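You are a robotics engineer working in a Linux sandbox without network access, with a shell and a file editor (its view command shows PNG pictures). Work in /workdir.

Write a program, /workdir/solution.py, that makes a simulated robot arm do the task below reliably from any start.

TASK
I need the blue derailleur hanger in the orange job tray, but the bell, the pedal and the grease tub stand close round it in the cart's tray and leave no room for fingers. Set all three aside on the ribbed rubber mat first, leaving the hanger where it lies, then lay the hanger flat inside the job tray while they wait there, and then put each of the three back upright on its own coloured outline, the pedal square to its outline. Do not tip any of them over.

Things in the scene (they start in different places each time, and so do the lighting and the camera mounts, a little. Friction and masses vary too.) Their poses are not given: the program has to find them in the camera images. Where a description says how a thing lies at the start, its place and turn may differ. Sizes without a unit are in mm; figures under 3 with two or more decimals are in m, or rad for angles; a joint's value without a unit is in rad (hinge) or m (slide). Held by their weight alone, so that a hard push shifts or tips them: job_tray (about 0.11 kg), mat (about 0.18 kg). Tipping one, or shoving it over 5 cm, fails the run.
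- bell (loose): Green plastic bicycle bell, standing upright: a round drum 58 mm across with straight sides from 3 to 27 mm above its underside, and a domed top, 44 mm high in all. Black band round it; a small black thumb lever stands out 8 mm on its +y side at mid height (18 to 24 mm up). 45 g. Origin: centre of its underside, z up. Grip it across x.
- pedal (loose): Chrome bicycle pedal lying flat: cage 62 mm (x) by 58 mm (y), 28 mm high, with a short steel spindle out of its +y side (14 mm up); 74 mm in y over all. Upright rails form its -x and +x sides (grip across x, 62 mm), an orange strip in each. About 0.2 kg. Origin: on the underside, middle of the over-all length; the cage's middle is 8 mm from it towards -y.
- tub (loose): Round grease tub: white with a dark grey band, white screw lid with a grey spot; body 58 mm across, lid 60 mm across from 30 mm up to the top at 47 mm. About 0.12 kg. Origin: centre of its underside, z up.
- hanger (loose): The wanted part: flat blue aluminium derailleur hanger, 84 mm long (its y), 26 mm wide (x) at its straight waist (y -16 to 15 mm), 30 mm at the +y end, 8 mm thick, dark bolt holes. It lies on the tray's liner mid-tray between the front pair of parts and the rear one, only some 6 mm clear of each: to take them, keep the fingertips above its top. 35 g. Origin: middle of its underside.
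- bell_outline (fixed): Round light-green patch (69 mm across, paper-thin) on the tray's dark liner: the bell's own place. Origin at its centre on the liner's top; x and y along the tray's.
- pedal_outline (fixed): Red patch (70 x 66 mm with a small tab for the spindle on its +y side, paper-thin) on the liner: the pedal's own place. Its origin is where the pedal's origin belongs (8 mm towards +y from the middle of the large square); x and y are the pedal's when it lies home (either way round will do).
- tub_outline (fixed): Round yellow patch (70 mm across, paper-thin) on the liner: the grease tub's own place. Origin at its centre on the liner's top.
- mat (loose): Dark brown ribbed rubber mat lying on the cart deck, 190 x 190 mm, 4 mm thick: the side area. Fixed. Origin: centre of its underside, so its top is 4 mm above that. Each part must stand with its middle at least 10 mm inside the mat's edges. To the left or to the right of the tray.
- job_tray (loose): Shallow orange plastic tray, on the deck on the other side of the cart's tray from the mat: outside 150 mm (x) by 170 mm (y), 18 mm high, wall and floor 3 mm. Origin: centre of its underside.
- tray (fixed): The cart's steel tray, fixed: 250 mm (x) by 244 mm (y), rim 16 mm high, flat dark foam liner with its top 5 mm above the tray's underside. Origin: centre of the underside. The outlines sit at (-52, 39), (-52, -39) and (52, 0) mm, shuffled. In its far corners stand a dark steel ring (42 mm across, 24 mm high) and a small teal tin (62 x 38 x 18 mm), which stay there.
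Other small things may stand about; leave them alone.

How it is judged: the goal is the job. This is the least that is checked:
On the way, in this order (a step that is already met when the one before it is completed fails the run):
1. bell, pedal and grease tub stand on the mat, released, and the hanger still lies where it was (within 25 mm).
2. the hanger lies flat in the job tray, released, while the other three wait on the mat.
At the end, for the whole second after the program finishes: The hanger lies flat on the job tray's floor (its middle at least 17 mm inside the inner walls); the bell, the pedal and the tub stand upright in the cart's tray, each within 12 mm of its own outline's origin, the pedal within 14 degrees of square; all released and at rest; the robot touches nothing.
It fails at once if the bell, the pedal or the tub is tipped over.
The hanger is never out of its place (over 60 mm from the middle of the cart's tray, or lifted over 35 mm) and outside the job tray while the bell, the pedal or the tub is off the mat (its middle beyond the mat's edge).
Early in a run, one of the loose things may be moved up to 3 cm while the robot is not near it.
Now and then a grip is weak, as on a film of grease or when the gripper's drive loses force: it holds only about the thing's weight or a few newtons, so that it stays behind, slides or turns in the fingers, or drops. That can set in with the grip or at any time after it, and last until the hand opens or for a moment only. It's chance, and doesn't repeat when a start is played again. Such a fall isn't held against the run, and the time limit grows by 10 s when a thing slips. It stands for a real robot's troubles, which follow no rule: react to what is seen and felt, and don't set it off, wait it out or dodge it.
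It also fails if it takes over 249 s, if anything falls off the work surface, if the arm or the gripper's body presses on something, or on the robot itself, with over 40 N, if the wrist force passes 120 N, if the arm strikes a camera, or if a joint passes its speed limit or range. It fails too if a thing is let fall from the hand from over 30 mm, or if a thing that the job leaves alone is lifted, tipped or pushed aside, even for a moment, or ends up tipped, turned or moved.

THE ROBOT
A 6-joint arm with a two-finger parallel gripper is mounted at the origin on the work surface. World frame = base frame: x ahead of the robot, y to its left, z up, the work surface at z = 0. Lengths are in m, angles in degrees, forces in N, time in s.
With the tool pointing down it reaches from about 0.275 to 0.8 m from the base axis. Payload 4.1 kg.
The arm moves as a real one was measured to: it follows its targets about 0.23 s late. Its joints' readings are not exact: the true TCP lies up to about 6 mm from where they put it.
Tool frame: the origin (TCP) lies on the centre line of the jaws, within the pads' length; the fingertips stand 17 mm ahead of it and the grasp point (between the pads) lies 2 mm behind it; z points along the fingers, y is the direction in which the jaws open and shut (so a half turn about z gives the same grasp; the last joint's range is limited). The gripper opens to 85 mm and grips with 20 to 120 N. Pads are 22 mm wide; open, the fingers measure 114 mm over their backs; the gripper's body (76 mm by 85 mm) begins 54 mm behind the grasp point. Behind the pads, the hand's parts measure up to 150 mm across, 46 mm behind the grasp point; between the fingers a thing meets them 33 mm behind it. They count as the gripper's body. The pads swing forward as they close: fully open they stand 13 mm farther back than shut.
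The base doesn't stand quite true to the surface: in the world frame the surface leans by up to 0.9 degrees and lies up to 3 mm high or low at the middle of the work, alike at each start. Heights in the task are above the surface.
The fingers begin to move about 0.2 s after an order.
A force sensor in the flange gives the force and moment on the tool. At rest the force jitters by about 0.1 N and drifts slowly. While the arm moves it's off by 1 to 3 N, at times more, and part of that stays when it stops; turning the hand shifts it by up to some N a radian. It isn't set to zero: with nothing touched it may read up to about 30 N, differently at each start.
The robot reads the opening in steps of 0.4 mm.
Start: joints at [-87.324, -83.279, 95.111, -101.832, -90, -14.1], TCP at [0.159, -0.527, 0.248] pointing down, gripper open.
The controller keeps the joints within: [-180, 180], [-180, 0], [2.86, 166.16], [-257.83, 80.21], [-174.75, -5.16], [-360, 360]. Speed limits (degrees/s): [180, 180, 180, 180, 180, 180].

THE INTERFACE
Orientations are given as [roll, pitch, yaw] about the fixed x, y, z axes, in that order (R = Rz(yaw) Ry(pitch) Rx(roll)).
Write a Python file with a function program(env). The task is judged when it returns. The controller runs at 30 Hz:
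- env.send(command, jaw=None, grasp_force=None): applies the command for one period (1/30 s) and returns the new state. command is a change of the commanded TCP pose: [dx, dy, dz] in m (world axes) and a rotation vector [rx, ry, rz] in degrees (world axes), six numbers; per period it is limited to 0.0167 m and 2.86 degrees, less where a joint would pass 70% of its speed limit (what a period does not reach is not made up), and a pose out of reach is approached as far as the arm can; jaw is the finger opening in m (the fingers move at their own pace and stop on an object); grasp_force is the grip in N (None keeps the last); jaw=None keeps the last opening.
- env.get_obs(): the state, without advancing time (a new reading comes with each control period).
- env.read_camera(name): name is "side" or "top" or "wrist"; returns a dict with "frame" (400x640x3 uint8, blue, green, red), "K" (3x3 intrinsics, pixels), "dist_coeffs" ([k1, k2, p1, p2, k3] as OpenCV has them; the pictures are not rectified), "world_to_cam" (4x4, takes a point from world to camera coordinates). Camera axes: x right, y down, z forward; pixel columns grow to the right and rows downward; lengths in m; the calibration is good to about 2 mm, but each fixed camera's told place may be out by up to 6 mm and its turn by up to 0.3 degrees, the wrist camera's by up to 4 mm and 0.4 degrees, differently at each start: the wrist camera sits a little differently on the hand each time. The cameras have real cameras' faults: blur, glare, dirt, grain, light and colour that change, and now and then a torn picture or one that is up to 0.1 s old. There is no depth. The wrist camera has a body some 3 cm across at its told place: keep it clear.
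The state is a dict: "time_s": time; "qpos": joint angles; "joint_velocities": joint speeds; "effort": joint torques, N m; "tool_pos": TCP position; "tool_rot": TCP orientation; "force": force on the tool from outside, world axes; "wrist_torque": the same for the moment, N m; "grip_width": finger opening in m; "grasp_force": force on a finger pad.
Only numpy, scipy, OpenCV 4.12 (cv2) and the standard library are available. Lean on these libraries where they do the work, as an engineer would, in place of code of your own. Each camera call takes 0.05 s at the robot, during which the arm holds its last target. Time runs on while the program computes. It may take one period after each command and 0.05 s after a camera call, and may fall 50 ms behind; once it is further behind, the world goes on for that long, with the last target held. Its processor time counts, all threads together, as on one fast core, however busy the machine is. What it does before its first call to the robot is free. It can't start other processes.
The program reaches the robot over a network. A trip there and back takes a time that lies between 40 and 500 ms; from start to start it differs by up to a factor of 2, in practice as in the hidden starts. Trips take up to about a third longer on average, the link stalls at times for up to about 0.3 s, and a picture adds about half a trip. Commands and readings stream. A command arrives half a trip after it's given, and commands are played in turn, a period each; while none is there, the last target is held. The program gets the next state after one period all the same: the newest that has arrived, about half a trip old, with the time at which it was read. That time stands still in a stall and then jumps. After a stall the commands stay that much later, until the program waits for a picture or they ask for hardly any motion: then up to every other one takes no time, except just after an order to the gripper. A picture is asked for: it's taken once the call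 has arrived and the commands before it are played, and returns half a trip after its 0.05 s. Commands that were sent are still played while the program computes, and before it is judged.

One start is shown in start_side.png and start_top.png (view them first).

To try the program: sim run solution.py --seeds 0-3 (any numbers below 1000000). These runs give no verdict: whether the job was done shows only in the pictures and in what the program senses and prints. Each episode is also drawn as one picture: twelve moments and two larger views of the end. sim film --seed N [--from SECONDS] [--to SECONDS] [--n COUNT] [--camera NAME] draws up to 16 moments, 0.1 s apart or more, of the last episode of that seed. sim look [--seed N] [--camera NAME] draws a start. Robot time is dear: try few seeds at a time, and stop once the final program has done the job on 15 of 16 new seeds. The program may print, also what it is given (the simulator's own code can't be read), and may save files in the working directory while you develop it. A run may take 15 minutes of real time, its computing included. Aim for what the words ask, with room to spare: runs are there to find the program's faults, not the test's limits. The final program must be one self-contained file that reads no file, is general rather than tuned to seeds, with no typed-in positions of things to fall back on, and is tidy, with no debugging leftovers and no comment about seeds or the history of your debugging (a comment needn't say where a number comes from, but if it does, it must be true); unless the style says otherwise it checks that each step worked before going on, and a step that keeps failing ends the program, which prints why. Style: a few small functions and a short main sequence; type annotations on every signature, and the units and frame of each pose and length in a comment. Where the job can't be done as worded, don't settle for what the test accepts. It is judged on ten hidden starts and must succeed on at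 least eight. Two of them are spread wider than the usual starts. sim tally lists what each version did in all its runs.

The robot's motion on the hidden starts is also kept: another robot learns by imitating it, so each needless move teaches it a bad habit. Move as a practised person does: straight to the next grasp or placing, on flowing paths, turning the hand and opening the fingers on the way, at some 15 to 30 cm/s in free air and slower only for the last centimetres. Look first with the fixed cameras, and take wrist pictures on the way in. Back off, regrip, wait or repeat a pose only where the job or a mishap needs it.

View /workdir/start_side.png

View /workdir/start_top.png

```bash
cd /workdir; ls -la; sim --help; sim run --help; sim look --help; sim film --help; nproc; python3 -V
```

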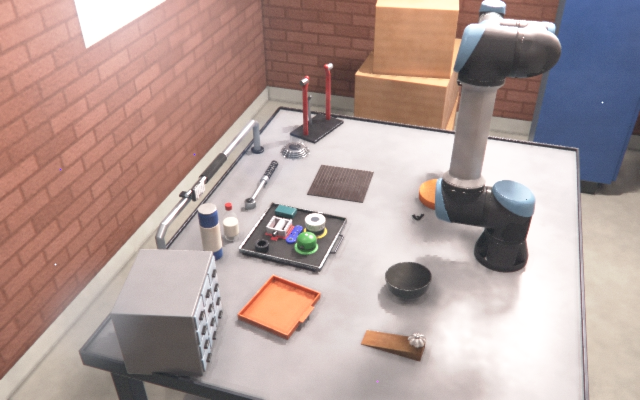

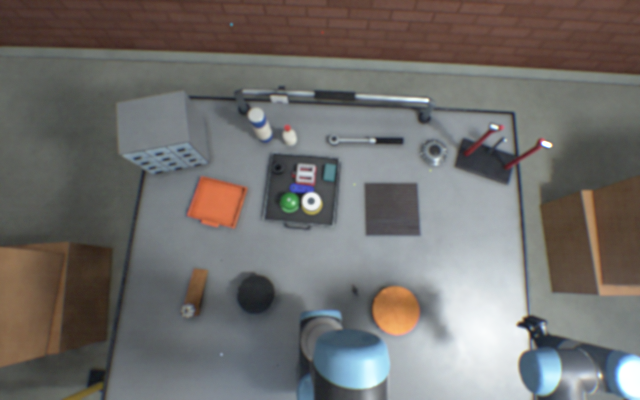

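```text
total 660
drwxr-xr-x  3 agent agent   4096 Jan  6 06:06 .
drwxr-xr-x 23 root  root    4096 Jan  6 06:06 ..
drwxr-xr-x  2 agent agent   4096 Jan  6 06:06 pics
-rw-r--r--  1 agent agent 368879 Jan  1  1970 start_side.png
-rw-r--r--  1 agent agent 287693 Jan  1  1970 start_top.png
usage: sim [-h] {run,look,film,tally} ...

positional arguments:
  {run,look,film,tally}

options:
  -h, --help            show this help message and exit
usage: sim run [-h] [--seeds SEEDS] [--film] program

positional arguments:
  program

options:
  -h, --help     show this help message and exit
  --seeds SEEDS
  --film
usage: sim look [-h] [--seed SEED] [--camera CAMERA]

options:
  -h, --help       show this help message and exit
  --seed SEED
  --camera CAMERA
usage: sim film [-h] [--seed SEED] [--from START] [--to STOP] [--n N]
                [--camera CAMERA]

options:
  -h, --help       show this help message and exit
  --seed SEED
  --from START
  --to STOP
  --n N
  --camera CAMERA
4
Python 3.13.15
```

```bash
cd /workdir; mkdir -p d; cat > probe.py <<'E'
import numpy as np, cv2, pickle, time
from scipy.spatial.transform import Rotation as R
def program(env):
    np.set_printoptions(precision=4,suppress=True)
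    o=env.get_obs(); print(o)
    for n in ['top','side','wrist']:
        c=env.read_camera(n); print(n,{k:v for k,v in c.items() if k!='frame'}, env.get_obs()['time_s'])
        print(np.linalg.inv(c['world_to_cam']))
    o=env.get_obs()
    T=np.eye(4);T[:3,:3]=R.from_euler('xyz',o['tool_rot'],degrees=True).as_matrix();T[:3,3]=o['tool_pos']
    print(np.linalg.inv(T)@np.linalg.inv(c['world_to_cam']))
    cv2.imwrite('d/w0.png',c['frame'])
    print([a for a in dir(env)])
E
sim run probe.py --seeds 0; time sim look --seed 1; ls pics
```

```text
seed 0: ran (2.88 s)
  peaks (forces smoothed over 0.04 s; joint_speed as a share of its limit): {'wrist_N': 0.04, 'joint_speed': 0.0}
  printed:
    {'time_s': 0.0, 'qpos': array([ -87.3256,  -83.2801,   95.1128, -101.8316,  -90.0002,  -14.103 ]), 'joint_velocities': array([ 0.0193, -0.0242, -0.0765, -0.0399, -0.0747, -0.0146]), 'effort': array([ -0.405 , -27.7175, -22.6916,  -2.5313,  -0.0114,   0.0055]), 'tool_pos': array([ 0.1587, -0.5266,  0.2483]), 'tool_rot': array([-179.9999,    0.0012,  -73.2226]), 'force': array([ 3.248 ,  5.9309, -9.9144]), 'wrist_torque': array([ 0.1978, -0.0149,  0.0568]), 'grasp_force': 0.0, 'grip_width': 0.08532000000000001}
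    top {'K': array([[332.2857,   0.    , 324.6429],
           [  0.    , 332.2857, 200.9286],
           [  0.    ,   0.    ,   1.    ]]), 'dist_coeffs': array([-0.0238,  0.    ,  0.    ,  0.    ,  0.    ]), 'world_to_cam': array([[ 0.0218, -0.9997, -0.0073, -0.0213],
           [-0.9738, -0.0196, -0.2264,  0.5253],
           [ 0.2262,  0.0121, -0.974 ,  1.071 ],
           [ 0.    ,  0.    ,  0.    ,  1.    ]])} 0.35
    [[ 0.0218 -0.9738  0.2262  0.2698]
     [-0.9997 -0.0196  0.0121 -0.024 ]
     [-0.0073 -0.2264 -0.974   1.1619]
     [ 0.      0.      0.      1.    ]]
    side {'K': array([[610. ,   0. , 319.6],
           [  0. , 610. , 211.1],
           [  0. ,   0. ,   1. ]]), 'dist_coeffs': array([0.0198, 0.    , 0.    , 0.    , 0.    ]), 'world_to_cam': array([[-0.9516, -0.3069, -0.0151,  0.5053],
           [-0.1729,  0.5754, -0.7994,  0.123 ],
           [ 0.254 , -0.7581, -0.6006,  1.7606],
           [ 0.    ,  0.    ,  0.    ,  1.    ]])} 0.9167
    [[-0.9516 -0.1729  0.254   0.0549]
     [-0.3069  0.5754 -0.7581  1.4191]
     [-0.0151 -0.7994 -0.6006  1.1634]
     [ 0.      0.      0.      1.    ]]
    wrist {'K': array([[196.28  ,   0.    , 316.0267],
           [  0.    , 196.0333, 202.94  ],
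           [  0.    ,   0.    ,   1.    ]]), 'dist_coeffs': array([0., 0., 0., 0., 0.]), 'world_to_cam': array([[-0.9575, -0.2884,  0.    , -0.006 ],
           [-0.2758,  0.9157,  0.2922,  0.487 ],
           [-0.0843,  0.2798, -0.9563,  0.5397],
           [ 0.    ,  0.    ,  0.    ,  1.    ]])} 1.4333
    [[-0.9575 -0.2758 -0.0843  0.1741]
     [-0.2884  0.9157  0.2798 -0.5987]
     [ 0.      0.2922 -0.9563  0.3738]
     [ 0.      0.      0.      1.    ]]
    [[-0.0002 -0.9563 -0.2922  0.0735]
     [ 1.     -0.0002 -0.      0.0061]
     [-0.0001 -0.2922  0.9563 -0.1255]
     [ 0.      0.      0.      1.    ]]
    ['PlanningError', '__class__', '__delattr__', '__dict__', '__dir__', '__doc__', '__eq__', '__format__', '__ge__', '__getattribute__', '__getstate__', '__gt__', '__hash__', '__init__', '__init_subclass__', '__le__', '__lt__', '__module__', '__ne__', '__new__', '__reduce__', '__reduce_ex__', '__repr__', '__setattr__', '__sizeof__', '__str__', '__subclasshook__', '__weakref__', 'get_obs', 'read_camera', 'send']
1 run
picture: /workdir/pics/look_1.png
look_1.png

real	0m9.600s
user	0m0.052s
sys	0m0.037s
```

View /workdir/pics/look_1.png

View /workdir/d/w0.png

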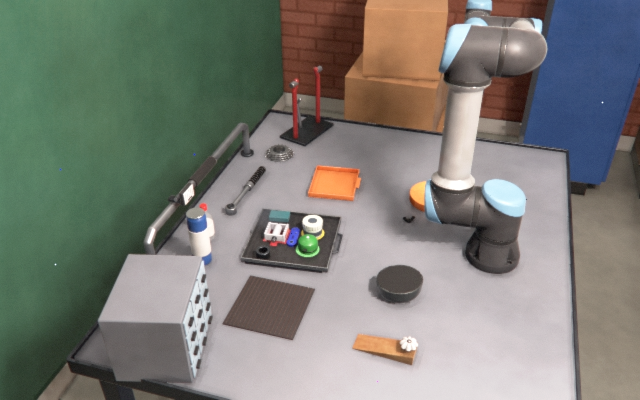

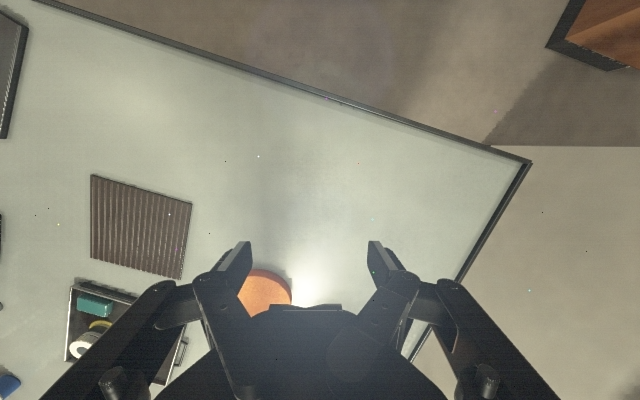

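```bash
cd /workdir; for s in 0 1 2 3 4 5 6 7 8 9 10 11; do for c in top side; do sim look --seed $s --camera $c | tail -1; cp $(ls -t pics/*.png | head -1) d/look_${c}_$s.png; done; done; ls pics
python3 -c "
import cv2,numpy as np
ims=[cv2.resize(cv2.imread(f'd/look_top_{s}.png')[100:290,160:480],None,fx=2,fy=2,interpolation=cv2.INTER_CUBIC) for s in range(12)]
cv2.imwrite('d/m.png',np.vstack([np.hstack(ims[i:i+3]) for i in range(0,12,3)]))
ims=[cv2.resize(cv2.imread(f'd/look_side_{s}.png')[140:370,170:430],None,fx=2,fy=2,interpolation=cv2.INTER_CUBIC) for s in range(12)]
cv2.imwrite('d/m2.png',np.vstack([np.hstack(ims[i:i+4]) for i in range(0,12,4)]))"
```

View /workdir/d/m.png

View /workdir/d/m2.png

```text
picture: /workdir/pics/look_2.png
picture: /workdir/pics/look_3.png
picture: /workdir/pics/look_4.png
picture: /workdir/pics/look_5.png
picture: /workdir/pics/look_6.png
picture: /workdir/pics/look_7.png
picture: /workdir/pics/look_8.png
picture: /workdir/pics/look_9.png
picture: /workdir/pics/look_10.png
picture: /workdir/pics/look_11.png
picture: /workdir/pics/look_12.png
picture: /workdir/pics/look_13.png
picture: /workdir/pics/look_14.png
picture: /workdir/pics/look_15.png
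picture: /workdir/pics/look_16.png
picture: /workdir/pics/look_17.png
picture: /workdir/pics/look_18.png
picture: /workdir/pics/look_19.png
picture: /workdir/pics/look_20.png
picture: /workdir/pics/look_21.png
picture: /workdir/pics/look_22.png
picture: /workdir/pics/look_23.png
picture: /workdir/pics/look_24.png
picture: /workdir/pics/look_25.png
look_1.png
look_10.png
look_11.png
look_12.png
look_13.png
look_14.png
look_15.png
look_16.png
look_17.png
look_18.png
look_19.png
look_2.png
look_20.png
look_21.png
look_22.png
look_23.png
look_24.png
look_25.png
look_3.png
look_4.png
look_5.png
look_6.png
look_7.png
look_8.png
look_9.png
```

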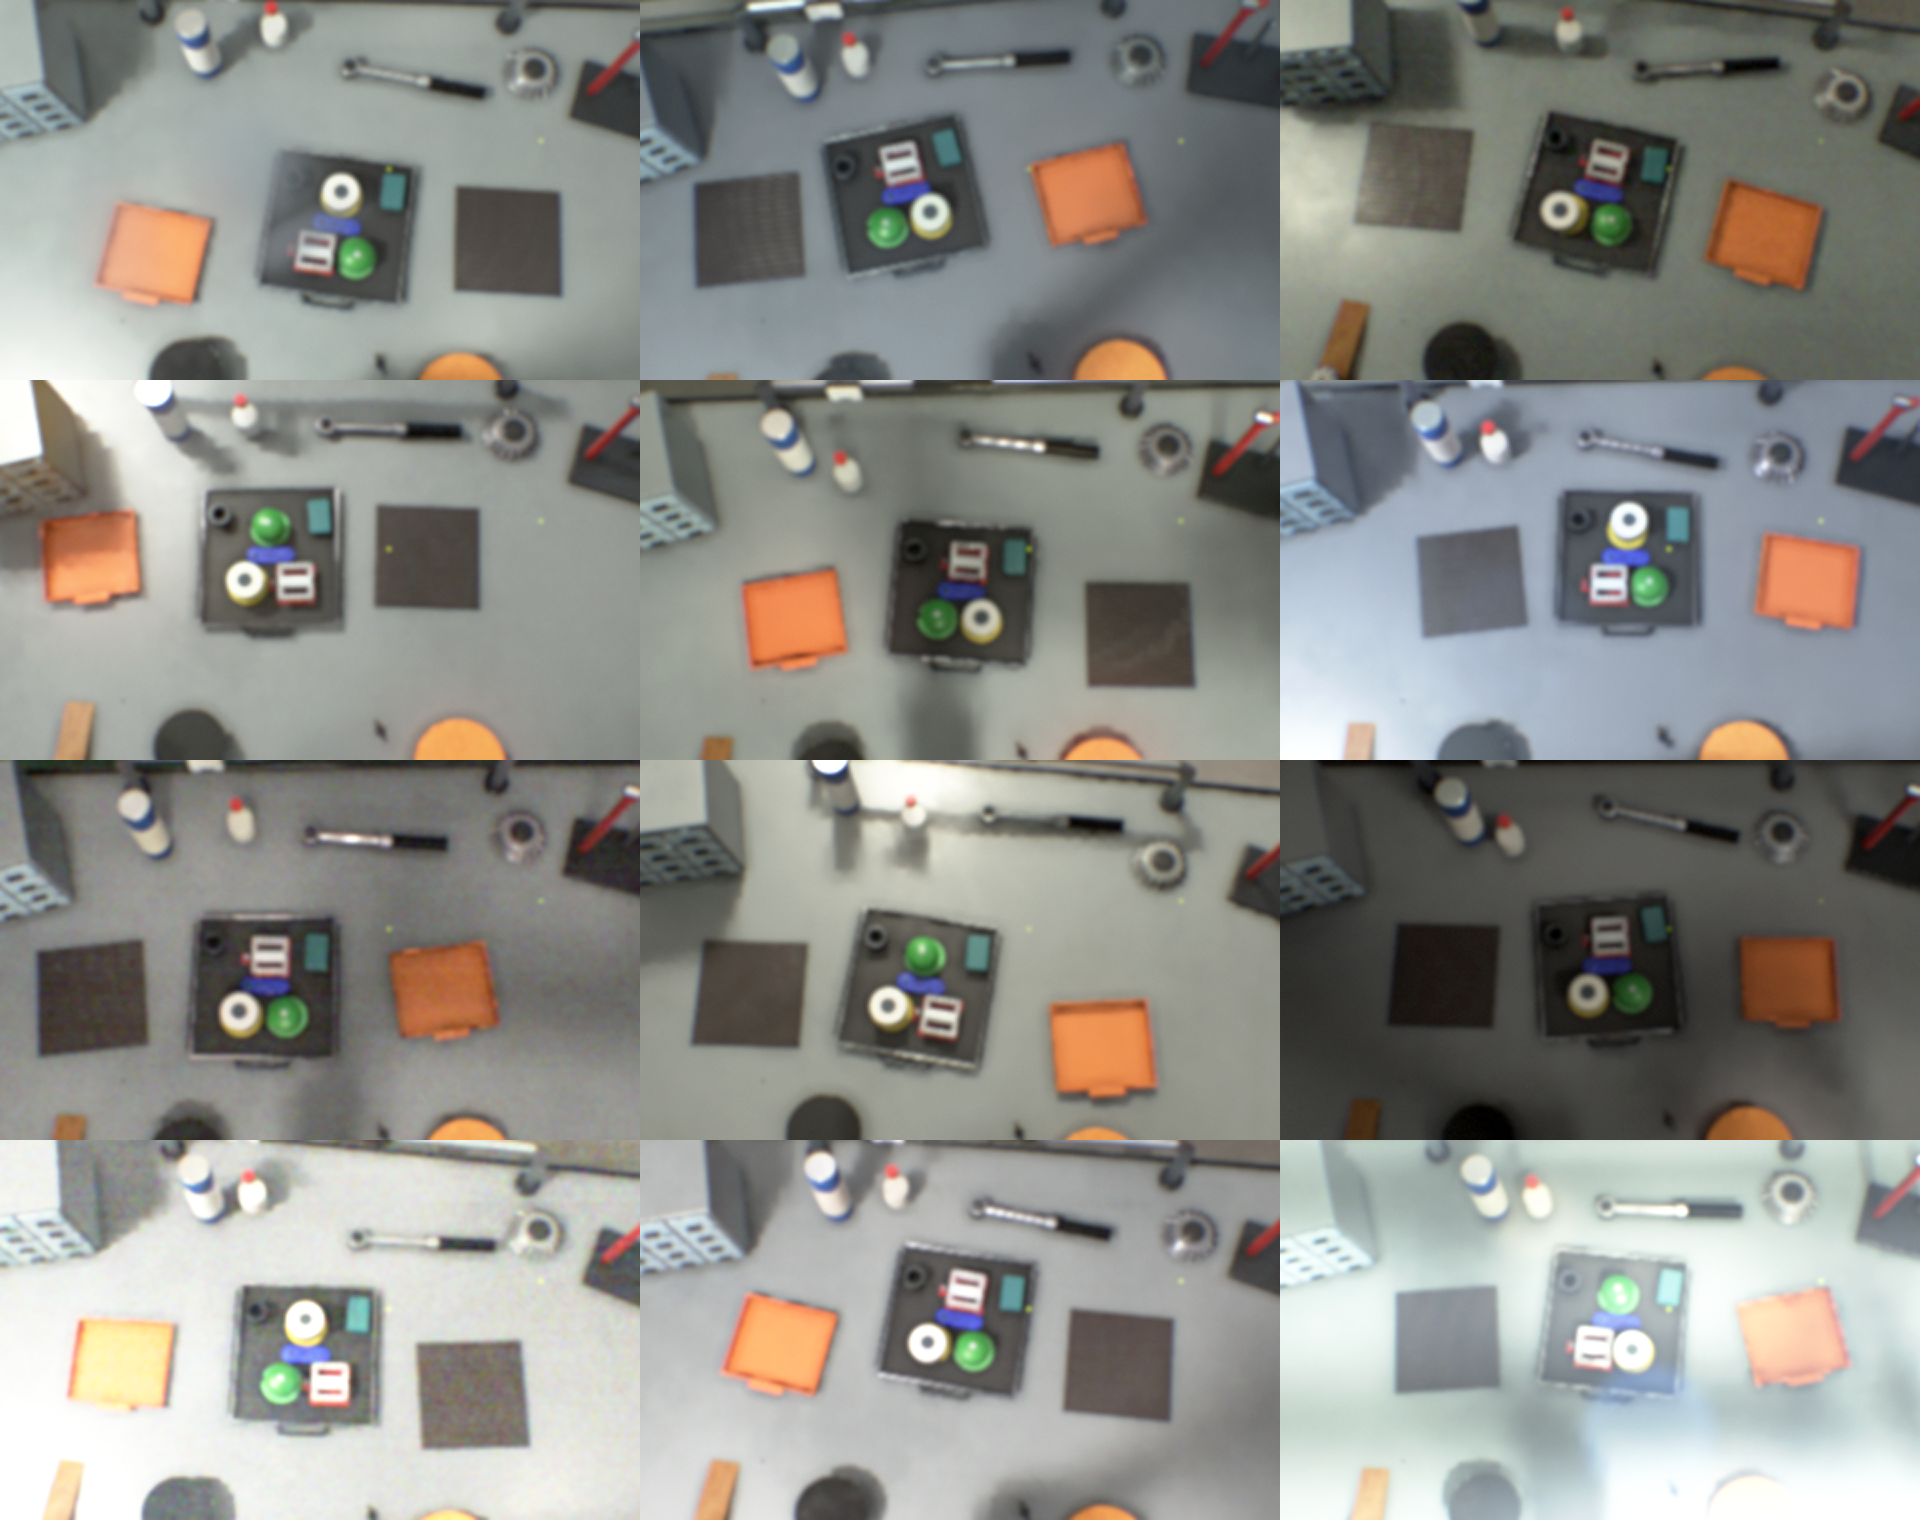

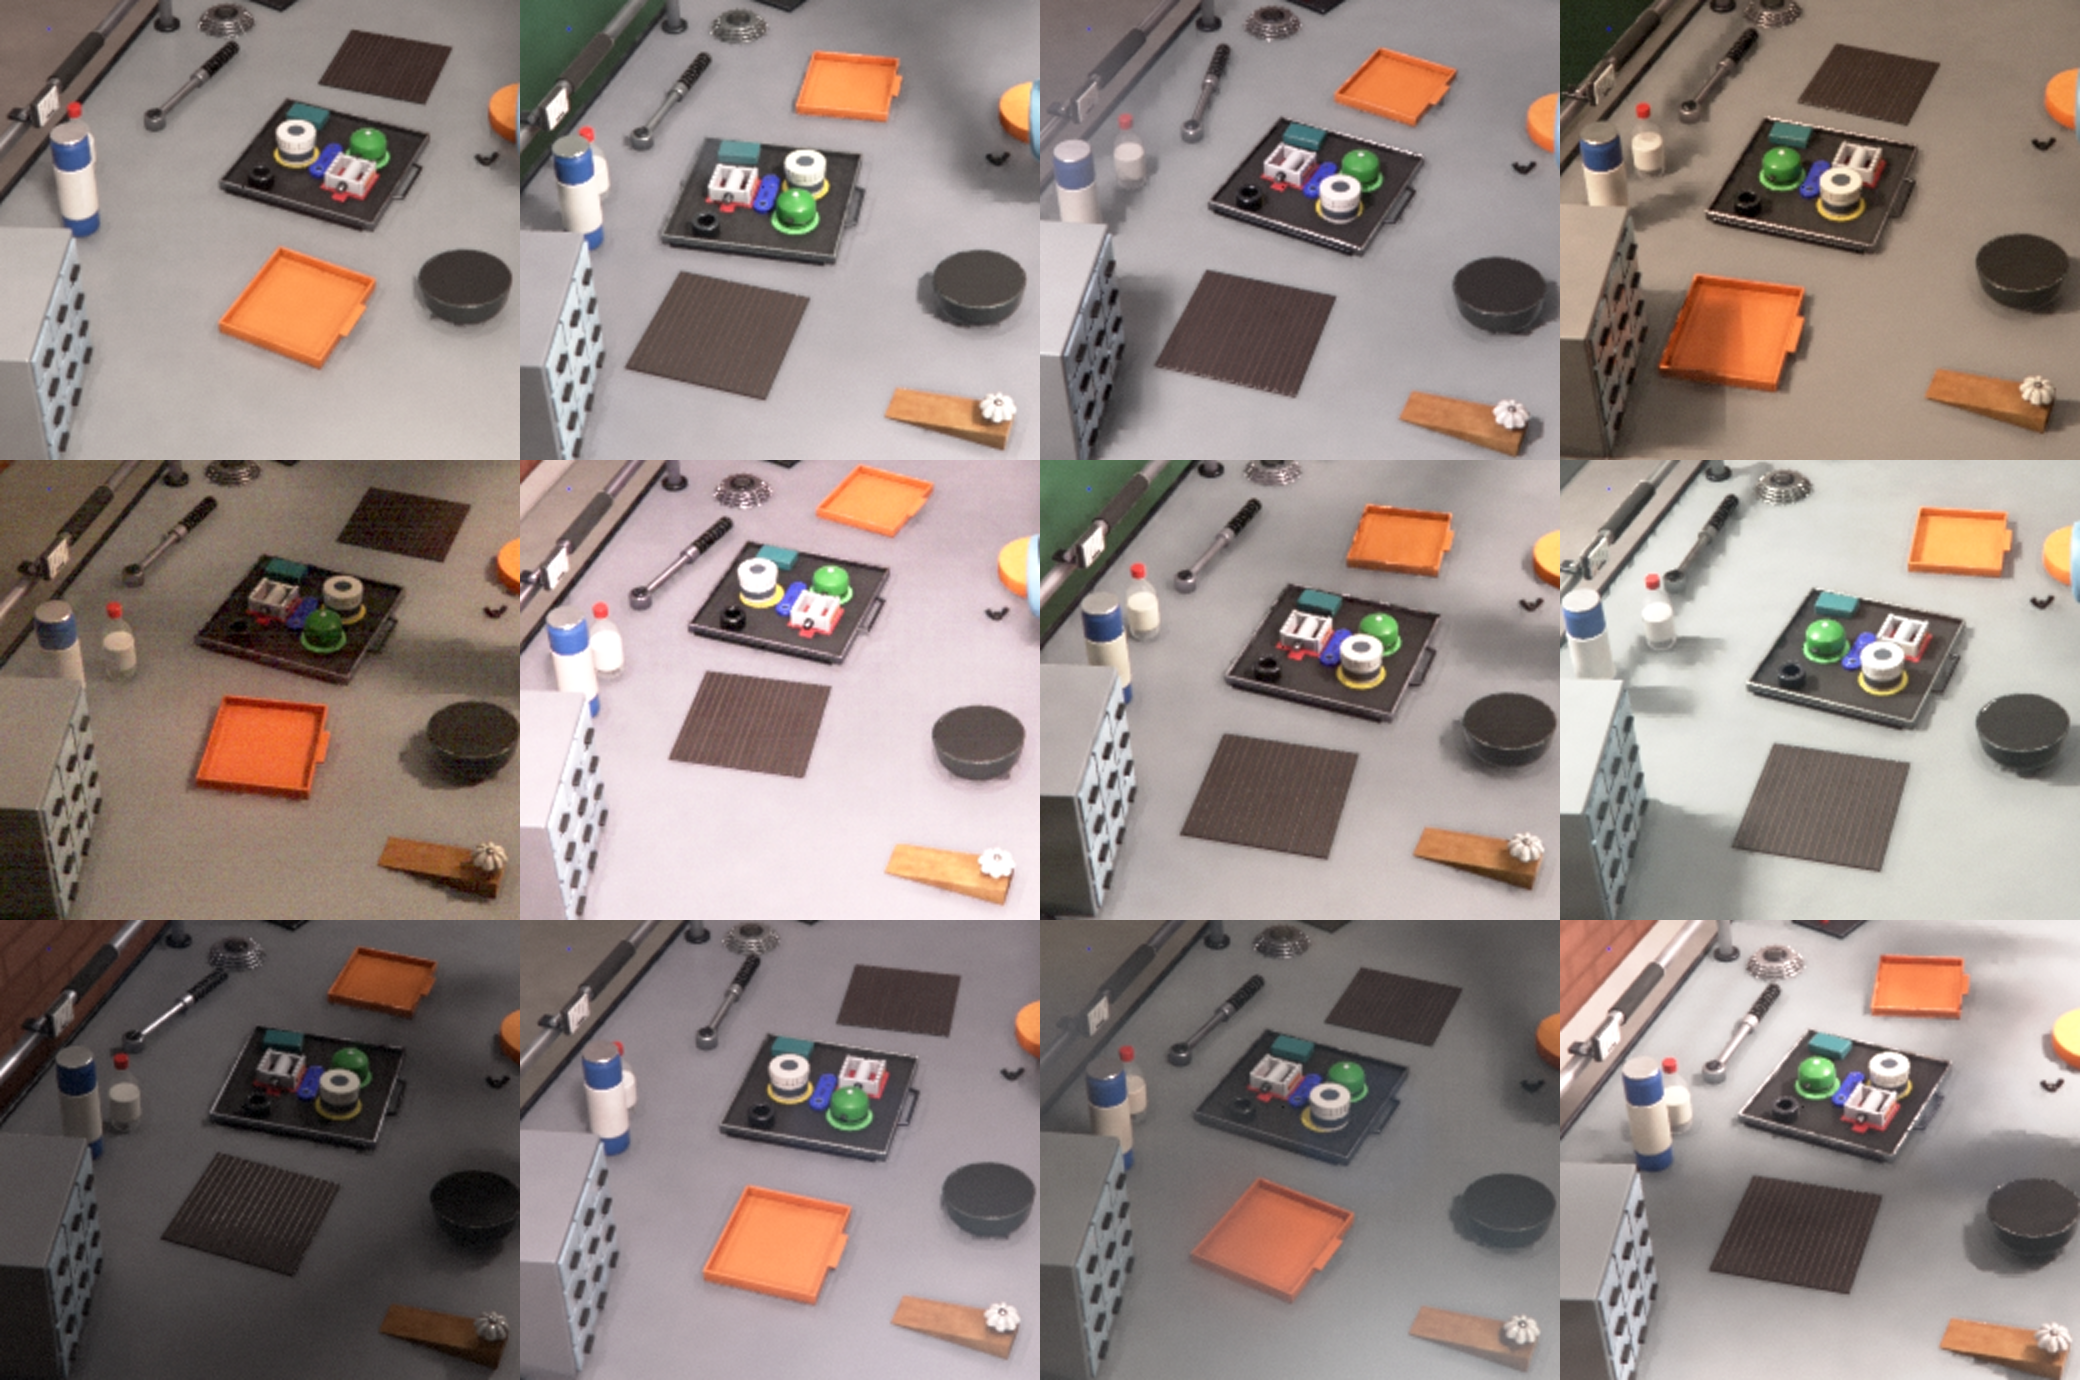

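```bash
cd /workdir; cat > coarse.py <<'E'
import numpy as np, cv2
from scipy.spatial.transform import Rotation as R
def project(shot,P):
    T=shot['world_to_cam'];c=P@T[:3,:3].T+T[:3,3]
    u=c[...,:2]/c[...,2:]
    u=u*(1+shot['dist_coeffs'][0]*(u**2).sum(-1,keepdims=True))
    return u*np.diag(shot['K'])[:2]+shot['K'][:2,2]
def plan(shot,c,half,z,res):
    xs=c[0]+np.arange(-half[0],half[0],res);ys=c[1]+np.arange(-half[1],half[1],res)
    X,Y=np.meshgrid(xs,ys)
    uv=project(shot,np.dstack([X,Y,np.full_like(X,z)])).astype(np.float32)
    return cv2.remap(shot['frame'],uv,None,cv2.INTER_LINEAR,borderMode=cv2.BORDER_REPLICATE),xs,ys
def rect(w,h,step=.002):
    P=[];N=[]
    for n,a,b in(((1,0),w,h),((-1,0),w,h),((0,1),h,w),((0,-1),h,w)):
        n=np.array(n);t=np.array([-n[1],n[0]])
        for s in np.arange(-b/2+step/2,b/2,step): P.append(n*a/2+t*s);N.append(n)
    return np.array(P),np.array(N,float)
def find(shot,feat,model,z,c,half,res,eps):
    im,xs,ys=plan(shot,c,half,z,res)
    F=cv2.GaussianBlur(feat(np.log(im.astype(np.float32)+10)),(0,0),1)
    g=-np.dstack([cv2.Sobel(F,-1,1,0),cv2.Sobel(F,-1,0,1)])/8
    g/=np.sqrt((g**2).sum(-1,keepdims=True)+eps**2)
    P,N=model;r=int(np.linalg.norm(P,axis=1).max()/res)+2;best=(-1,)
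    for a in np.arange(-36,37,2):
        Q=R.from_euler('z',a,degrees=True).as_matrix()[:2,:2]
        T=np.zeros((2*r+1,2*r+1,2),np.float32);ij=np.rint(P@Q.T/res).astype(int)+r
        np.add.at(T,(ij[:,1],ij[:,0]),N@Q.T/len(P))
        _,m,_,l=cv2.minMaxLoc(cv2.matchTemplate(g,T,cv2.TM_CCORR))
        if m>best[0]:best=(m,xs[l[0]+r],ys[l[1]+r],a)
    return best
dark=lambda L:-L.mean(-1)
orange=lambda L:L[...,2]-L[...,0]
def scene(shot):
    k=dict(c=(.56,0),half=(.34,.62),res=.004)
    return [find(shot,dark,rect(.25,.244),.012,eps=.06,**k),find(shot,dark,rect(.19,.19),.004,eps=.06,**k),find(shot,orange,rect(.15,.17),.015,eps=.06,**k)]
if __name__=='__main__':
    import time
    for s in range(12):
        shot=dict(frame=cv2.imread(f'd/look_top_{s}.png'),K=np.array([[332.2857,0,324.64],[0,332.2857,200.93],[0,0,1]]),dist_coeffs=[-.0238],world_to_cam=np.array([[0.0218,-0.9997,-0.0073,-0.0213],[-0.9738,-0.0196,-0.2264,0.5253],[0.2262,0.0121,-0.974,1.071],[0,0,0,1]]))
        t=time.time();print(s,np.round(scene(shot),3).tolist(),round(time.time()-t,2))
E
python3 coarse.py
```

```text
0 [[0.772, 0.5, -0.02, -8.0], [0.923, 0.476, -0.324, -2.0], [0.832, 0.44, 0.296, -10.0]] 0.99
1 [[0.807, 0.556, 0.108, 14.0], [0.892, 0.484, 0.384, 8.0], [0.901, 0.552, -0.22, 14.0]] 1.0
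2 [[0.865, 0.56, 0.016, -12.0], [0.779, 0.58, 0.344, -4.0], [0.933, 0.484, -0.28, -16.0]] 0.91
3 [[0.685, 0.588, 0.104, 0.0], [0.918, 0.592, -0.184, -2.0], [0.849, 0.576, 0.42, 8.0]] 0.9
4 [[0.833, 0.524, 0.004, -2.0], [0.905, 0.452, -0.308, 2.0], [0.931, 0.464, 0.296, 10.0]] 0.86
5 [[0.807, 0.588, -0.044, 2.0], [0.856, 0.536, 0.24, 8.0], [0.933, 0.544, -0.36, -8.0]] 0.91
6 [[0.863, 0.492, 0.104, 0.0], [0.926, 0.468, 0.412, 8.0], [0.93, 0.492, -0.208, 8.0]] 1.06
7 [[0.839, 0.5, 0.076, -8.0], [0.917, 0.476, 0.38, 0.0], [0.921, 0.392, -0.24, 4.0]] 0.99
8 [[0.798, 0.536, -0.012, 6.0], [0.919, 0.512, 0.288, 0.0], [0.941, 0.512, -0.324, 0.0]] 0.87
9 [[0.784, 0.516, 0.028, -2.0], [0.904, 0.452, -0.26, 2.0], [0.843, 0.492, 0.36, -2.0]] 1.01
10 [[0.793, 0.584, 0.012, -8.0], [0.903, 0.504, -0.276, -4.0], [0.93, 0.528, 0.328, -12.0]] 1.04
11 [[0.575, 0.58, -0.024, -4.0], [0.794, 0.54, 0.284, 6.0], [0.742, 0.552, -0.332, 12.0]] 1.06
```

```bash
cd /workdir; cat coarse.py | sed '/^if __name__/,$d' > probe2.py; cat >> probe2.py <<'E'
import pickle,time
def program(env):
    np.set_printoptions(precision=4,suppress=True)
    shots=[];log=[]
    def snap(n,tag):
        o0=env.get_obs();s=env.read_camera(n);s=dict(s,name=n,tag=tag,obs=env.get_obs(),obs0=o0,cmd=cur.copy());shots.append(s);return s
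    o=env.get_obs();cur=np.r_[o['tool_pos'],o['tool_rot'][2]]
    def step(p,**k):
        d=p-cur;o=env.send([*d[:3],0,0,d[3]],**k);cur[:]=p;log.append((cur.copy(),o));return o
    def go(p,v=.25,**k):
        a=cur.copy();p=np.array(p);n=int(30*max(.5,1.5*np.linalg.norm((p-a)[:3])/v))
        for i in range(1,n+1):
            s=i/n;step(a+(p-a)*(3*s*s-2*s**3),**k)
    def wait(n,**k):
        for _ in range(n):o=step(cur.copy(),**k)
        return o
    top=snap('top','start');snap('side','start');snap('wrist','start')
    tray,mat,job=scene(top);print(tray,mat,job)
    def at(f,x,y,z):
        a=np.radians(f[3]);return [f[1]+x*np.cos(a)-y*np.sin(a),f[2]+x*np.sin(a)+y*np.cos(a),z,f[3]-90]
    go(at(tray,0,0,.16));snap('wrist','moving');wait(10);snap('wrist','tray16')
    for x,y in((-.052,.039),(-.052,-.039),(.052,0)):
        go(at(tray,x,y,.09));snap('wrist','moving');wait(10);snap('wrist','slot')
    go(at(mat,0,0,.10));wait(10);snap('wrist','mat')
    for j in (.06,.045,.026,0):
        wait(25,jaw=j);snap('wrist','jaw')
    for j in (0,.045,.075):
        go(at(mat,0,0,.035),jaw=j);f0=wait(30)['force']
        while cur[2]>0:
            o=step(cur-[0,0,.0002,0])
            if o['force'][2]-f0[2]>4:break
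        print(j,'contact',o['tool_pos'],cur,o['force']-f0);o=wait(20);print(o['tool_pos'],o['force']-f0,o['grip_width']);snap('wrist','touch')
    go(at(mat,0,0,.12),jaw=.085);go(at(job,0,0,.10));wait(10);snap('wrist','job');snap('top','end');snap('side','end')
    pickle.dump((shots,log),open('d/p2_%d.pkl'%int(tray[1]*1e3+abs(tray[2])*1e6),'wb'))
E
sim run probe2.py --seeds 0; ls d/*.pkl
```

```text
seed 0: ran (48.34 s, 0.23 s of it while the program computed)
  peaks (forces smoothed over 0.04 s; joint_speed as a share of its limit): {'wrist_N': 60.43, 'joint_speed': 0.23}
  printed:
    (0.7715454697608948, np.float64(0.5000000000000002), np.float64(-0.019999999999999463), np.int64(-8)) (0.923317551612854, np.float64(0.47600000000000026), np.float64(-0.32399999999999973), np.int64(-2)) (0.8315117359161377, np.float64(0.4400000000000002), np.float64(0.2960000000000008), np.int64(-10))
    0 contact [ 0.4761 -0.324   0.0192] [  0.476   -0.324    0.0146 -92.    ] [-0.6611  1.3664  5.3771]
    [ 0.4774 -0.3254  0.0185] [-9.7814  8.9063 52.9901] 0.0
    0.045 contact [ 0.4761 -0.3241  0.0172] [  0.476   -0.324    0.0126 -92.    ] [-1.4409  1.625   7.5905]
    [ 0.4775 -0.3254  0.0163] [-9.3137  8.2938 50.002 ] 0.04503
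    0.075 contact [ 0.4762 -0.3241  0.0103] [  0.476   -0.324    0.0064 -92.    ] [-1.8849  1.537   7.5722]
    [ 0.4775 -0.3253  0.0094] [-8.3223  7.017  39.707 ] 0.07505
seed 0 drawn, picture: /workdir/pics/film_2_0.png
1 run
d/p2_20499.pkl
```

```bash
cd /workdir; python3 -c "
import pickle,cv2,numpy as np
from scipy.spatial.transform import Rotation as R
np.set_printoptions(precision=4,suppress=True,linewidth=150)
S,L=pickle.load(open('d/p2_20499.pkl','rb'))
for i,s in enumerate(S):
    o=s['obs'];T=np.eye(4);T[:3,:3]=R.from_euler('xyz',o['tool_rot'],degrees=True).as_matrix();T[:3,3]=o['tool_pos']
    print(i,s['name'],s['tag'],s['obs0']['time_s'],o['time_s'],s['cmd'],o['tool_pos'],(np.linalg.inv(T)@np.linalg.inv(s['world_to_cam']))[:3,3],o['grip_width'])
W=[S[i]['frame'] for i in (4,6,8,10,11,19)]
cv2.imwrite('d/m.png',cv2.resize(np.vstack([np.hstack(W[i:i+2]) for i in (0,2,4)]),None,fx=1.5,fy=1.5,interpolation=cv2.INTER_CUBIC))
for c,o in L[:100:4]:print(round(o['time_s'],3),c,o['tool_pos'],o['force'])
k=[i for i,(c,o) in enumerate(L) if o['force'][2]>20][0]
for c,o in L[k-8:k+12]:print(round(o['time_s'],3),c,o['tool_pos'],o['force'])
"
```

View /workdir/d/m.png

```text
0 top start 0.0 0.35 [  0.1587  -0.5266   0.2483 -73.2226] [ 0.1587 -0.5266  0.2483] [-0.4492 -0.2514 -0.9136] 0.08532000000000001
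1 side start 0.35 0.9167 [  0.1587  -0.5266   0.2483 -73.2226] [ 0.1587 -0.5266  0.2483] [-1.8928 -0.4621 -0.9152] 0.08532000000000001
2 wrist start 0.9167 1.4333 [  0.1587  -0.5266   0.2483 -73.2226] [ 0.1588 -0.5266  0.2483] [ 0.0735  0.0061 -0.1255] 0.08532000000000001
3 wrist moving 5.3083 5.9083 [  0.5   -0.02   0.16 -98.  ] [ 0.4989 -0.0217  0.1603] [ 0.0795  0.0085 -0.1265] 0.08532000000000001
4 wrist tray16 6.2417 6.7417 [  0.5   -0.02   0.16 -98.  ] [ 0.5  -0.02  0.16] [ 0.0735  0.0061 -0.1255] 0.08532000000000001
5 wrist moving 7.2833 7.825 [  0.4539   0.0259   0.09   -98.    ] [0.4585 0.0216 0.0963] [ 0.0831 -0.0071 -0.1428] 0.08532000000000001
6 wrist slot 8.1583 8.7083 [  0.4539   0.0259   0.09   -98.    ] [0.4539 0.0258 0.09  ] [ 0.0735  0.0061 -0.1255] 0.08532000000000001
7 wrist moving 9.1917 9.6667 [  0.4431  -0.0514   0.09   -98.    ] [ 0.445  -0.0409  0.09  ] [ 0.0523  0.0059 -0.1255] 0.08532000000000001
8 wrist slot 10.025 10.525 [  0.4431  -0.0514   0.09   -98.    ] [ 0.4431 -0.0514  0.09  ] [ 0.0734  0.0061 -0.1255] 0.08532000000000001
9 wrist moving 11.15 11.675 [  0.5515  -0.0272   0.09   -98.    ] [ 0.5414 -0.03    0.0903] [ 0.0821  0.0278 -0.126 ] 0.08532000000000001
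10 wrist slot 11.9917 12.5583 [  0.5515  -0.0272   0.09   -98.    ] [ 0.5515 -0.0272  0.09  ] [ 0.0735  0.0061 -0.1255] 0.08532000000000001
11 wrist mat 14.7083 15.2417 [  0.476  -0.324   0.1   -92.   ] [ 0.4761 -0.3238  0.1   ] [ 0.0722  0.0058 -0.1254] 0.08532000000000001
12 wrist jaw 16.0417 16.6167 [  0.476  -0.324   0.1   -92.   ] [ 0.476 -0.324  0.1  ] [ 0.0735  0.0061 -0.1255] 0.06004
13 wrist jaw 17.4583 18.0417 [  0.476  -0.324   0.1   -92.   ] [ 0.476 -0.324  0.1  ] [ 0.0735  0.0061 -0.1255] 0.04503
14 wrist jaw 18.875 19.35 [  0.476  -0.324   0.1   -92.   ] [ 0.476 -0.324  0.1  ] [ 0.0735  0.0061 -0.1255] 0.02607
15 wrist jaw 20.175 20.6583 [  0.476  -0.324   0.1   -92.   ] [ 0.476 -0.324  0.1  ] [ 0.0735  0.0061 -0.1255] 0.0
16 wrist touch 26.2333 26.775 [  0.476   -0.324    0.0146 -92.    ] [ 0.4776 -0.3257  0.0185] [ 0.0735  0.0061 -0.1255] 0.0
17 wrist touch 32.675 33.1417 [  0.476   -0.324    0.0126 -92.    ] [ 0.4777 -0.3256  0.0163] [ 0.0735  0.0061 -0.1255] 0.04503
18 wrist touch 40.1083 40.675 [  0.476   -0.324    0.0064 -92.    ] [ 0.4775 -0.3253  0.0093] [ 0.0735  0.0061 -0.1255] 0.07505
19 wrist job 45.35 45.9 [   0.44     0.296    0.1   -100.   ] [0.44   0.2958 0.1   ] [ 0.0744  0.0058 -0.1255] 0.084925
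20 top end 45.9 46.3583 [   0.44     0.296    0.1   -100.   ] [0.44  0.296 0.1  ] [ 0.3447  0.1121 -1.0619] 0.084925
21 side end 46.3583 46.875 [   0.44     0.296    0.1   -100.   ] [0.44  0.296 0.1  ] [-1.0391  0.5743 -1.0634] 0.084925
1.65 [  0.1588  -0.5264   0.2483 -73.2286] [ 0.1587 -0.5266  0.2483] [ 3.2801  6.139  -9.8602]
1.808 [  0.1608  -0.5236   0.2478 -73.3689] [ 0.1588 -0.5266  0.2483] [ 3.3534  6.0296 -9.8857]
1.958 [  0.1651  -0.5171   0.2466 -73.6849] [ 0.1588 -0.5266  0.2483] [ 3.3028  5.855  -9.9333]
2.05 [  0.1717  -0.5073   0.2449 -74.1626] [ 0.1588 -0.5266  0.2483] [  3.3352   5.7635 -10.038 ]
2.183 [  0.1803  -0.4946   0.2427 -74.7881] [ 0.1592 -0.5259  0.2482] [  2.8323   6.0878 -10.0916]
2.358 [  0.1908  -0.479    0.24   -75.5476] [ 0.1619 -0.5218  0.2474] [  2.8546   6.0673 -10.6194]
2.475 [  0.2029  -0.461    0.2369 -76.4271] [ 0.1647 -0.5178  0.2468] [  2.6015   5.6387 -10.2574]
2.608 [  0.2165  -0.4409   0.2334 -77.4126] [ 0.1699 -0.5101  0.2454] [  3.0198   5.2697 -10.274 ]
2.758 [  0.2313  -0.4189   0.2295 -78.4904] [ 0.1786 -0.4974  0.2432] [  3.9011   6.5027 -10.7782]
2.892 [  0.2472  -0.3952   0.2254 -79.6464] [ 0.1885 -0.4829  0.2408] [ 3.2645  4.715  -9.501 ]
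2.983 [  0.264   -0.3703   0.2211 -80.8668] [ 0.1963 -0.4715  0.2388] [ 3.2375  4.861  -9.7085]
3.133 [  0.2815  -0.3443   0.2165 -82.1376] [ 0.2107 -0.4504  0.2351] [  3.5064   5.5294 -10.0792]
3.267 [  0.2995  -0.3176   0.2119 -83.4449] [ 0.2245 -0.4301  0.2316] [ 3.9843  5.3557 -9.1826]
3.408 [  0.3178  -0.2904   0.2071 -84.7748] [ 0.2405 -0.4065  0.2275] [ 2.9657  5.0749 -9.71  ]
3.517 [  0.3363  -0.263    0.2024 -86.1134] [ 0.2537 -0.3872  0.2241] [  4.6575   5.9128 -10.8189]
3.683 [  0.3547  -0.2358   0.1976 -87.4468] [ 0.2751 -0.3557  0.2186] [ 4.6035  5.1348 -9.8041]
3.775 [  0.3728  -0.2089   0.1929 -88.7611] [ 0.2873 -0.3378  0.2154] [ 4.8721  4.5451 -9.4455]
3.9 [  0.3904  -0.1827   0.1884 -90.0424] [ 0.3042 -0.3128  0.211 ] [  5.0875   4.6801 -11.1779]
4.075 [  0.4074  -0.1575   0.184  -91.2766] [ 0.3283 -0.2773  0.2048] [ 5.8523  4.4505 -9.1849]
4.183 [  0.4236  -0.1335   0.1798 -92.45  ] [ 0.3431 -0.2552  0.2009] [  5.7094   3.6147 -10.0667]
4.358 [  0.4387  -0.111    0.1759 -93.5487] [ 0.3669 -0.2199  0.1947] [  5.5098   4.8704 -10.8901]
4.467 [  0.4526  -0.0904   0.1723 -94.5586] [ 0.3813 -0.1985  0.191 ] [  5.8757   5.8933 -10.8755]
4.608 [  0.4651  -0.0718   0.169  -95.4659] [ 0.3995 -0.1713  0.1863] [  6.2329   5.2776 -10.011 ]
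4.75 [  0.476   -0.0556   0.1662 -96.2566] [ 0.4169 -0.1453  0.1818] [ 5.9669  3.5194 -9.4699]
4.867 [  0.4851  -0.0421   0.1639 -96.917 ] [ 0.4305 -0.1251  0.1783] [ 6.8228  4.0016 -9.9024]
25.725 [  0.476   -0.324    0.0146 -92.    ] [ 0.4763 -0.3243  0.0191] [2.985  7.8424 6.8189]
25.758 [  0.476   -0.324    0.0146 -92.    ] [ 0.4764 -0.3244  0.019 ] [2.7965 8.4956 9.3585]
25.783 [  0.476   -0.324    0.0146 -92.    ] [ 0.4764 -0.3244  0.019 ] [ 2.5173  8.9005 11.1062]
25.783 [  0.476   -0.324    0.0146 -92.    ] [ 0.4764 -0.3244  0.019 ] [ 2.5173  8.9005 11.1062]
25.783 [  0.476   -0.324    0.0146 -92.    ] [ 0.4764 -0.3244  0.019 ] [ 2.5173  8.9005 11.1062]
25.783 [  0.476   -0.324    0.0146 -92.    ] [ 0.4764 -0.3244  0.019 ] [ 2.5173  8.9005 11.1062]
25.783 [  0.476   -0.324    0.0146 -92.    ] [ 0.4764 -0.3244  0.019 ] [ 2.5173  8.9005 11.1062]
25.783 [  0.476   -0.324    0.0146 -92.    ] [ 0.4764 -0.3244  0.019 ] [ 2.5173  8.9005 11.1062]
25.992 [  0.476   -0.324    0.0146 -92.    ] [ 0.4769 -0.3249  0.0188] [-0.5856 11.197  26.637 ]
26.025 [  0.476   -0.324    0.0146 -92.    ] [ 0.4769 -0.325   0.0187] [-1.0396 11.8763 29.1986]
26.058 [  0.476   -0.324    0.0146 -92.    ] [ 0.477  -0.325   0.0187] [-1.4587 12.0858 31.933 ]
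26.083 [  0.476   -0.324    0.0146 -92.    ] [ 0.4771 -0.3251  0.0187] [-1.7779 12.5627 33.6128]
26.108 [  0.476   -0.324    0.0146 -92.    ] [ 0.4771 -0.3251  0.0187] [-1.7244 12.6412 35.5152]
26.142 [  0.476   -0.324    0.0146 -92.    ] [ 0.4772 -0.3252  0.0186] [-2.2229 13.0605 37.3804]
26.175 [  0.476   -0.324    0.0146 -92.    ] [ 0.4773 -0.3253  0.0186] [-2.8546 13.6218 39.8192]
26.2 [  0.476   -0.324    0.0146 -92.    ] [ 0.4773 -0.3253  0.0186] [-3.451  13.5856 41.3477]
26.233 [  0.476   -0.324    0.0146 -92.    ] [ 0.4774 -0.3254  0.0185] [-3.5672 13.9425 43.1283]
26.808 [  0.476   -0.324    0.0149 -92.    ] [ 0.4776 -0.3256  0.0185] [-4.7873 14.7088 48.4663]
26.842 [  0.476   -0.324    0.0156 -92.    ] [ 0.4776 -0.3256  0.0185] [-4.8309 14.8313 48.5641]
26.875 [  0.476   -0.324    0.0167 -92.    ] [ 0.4776 -0.3257  0.0185] [-4.7652 14.8368 48.5724]
```

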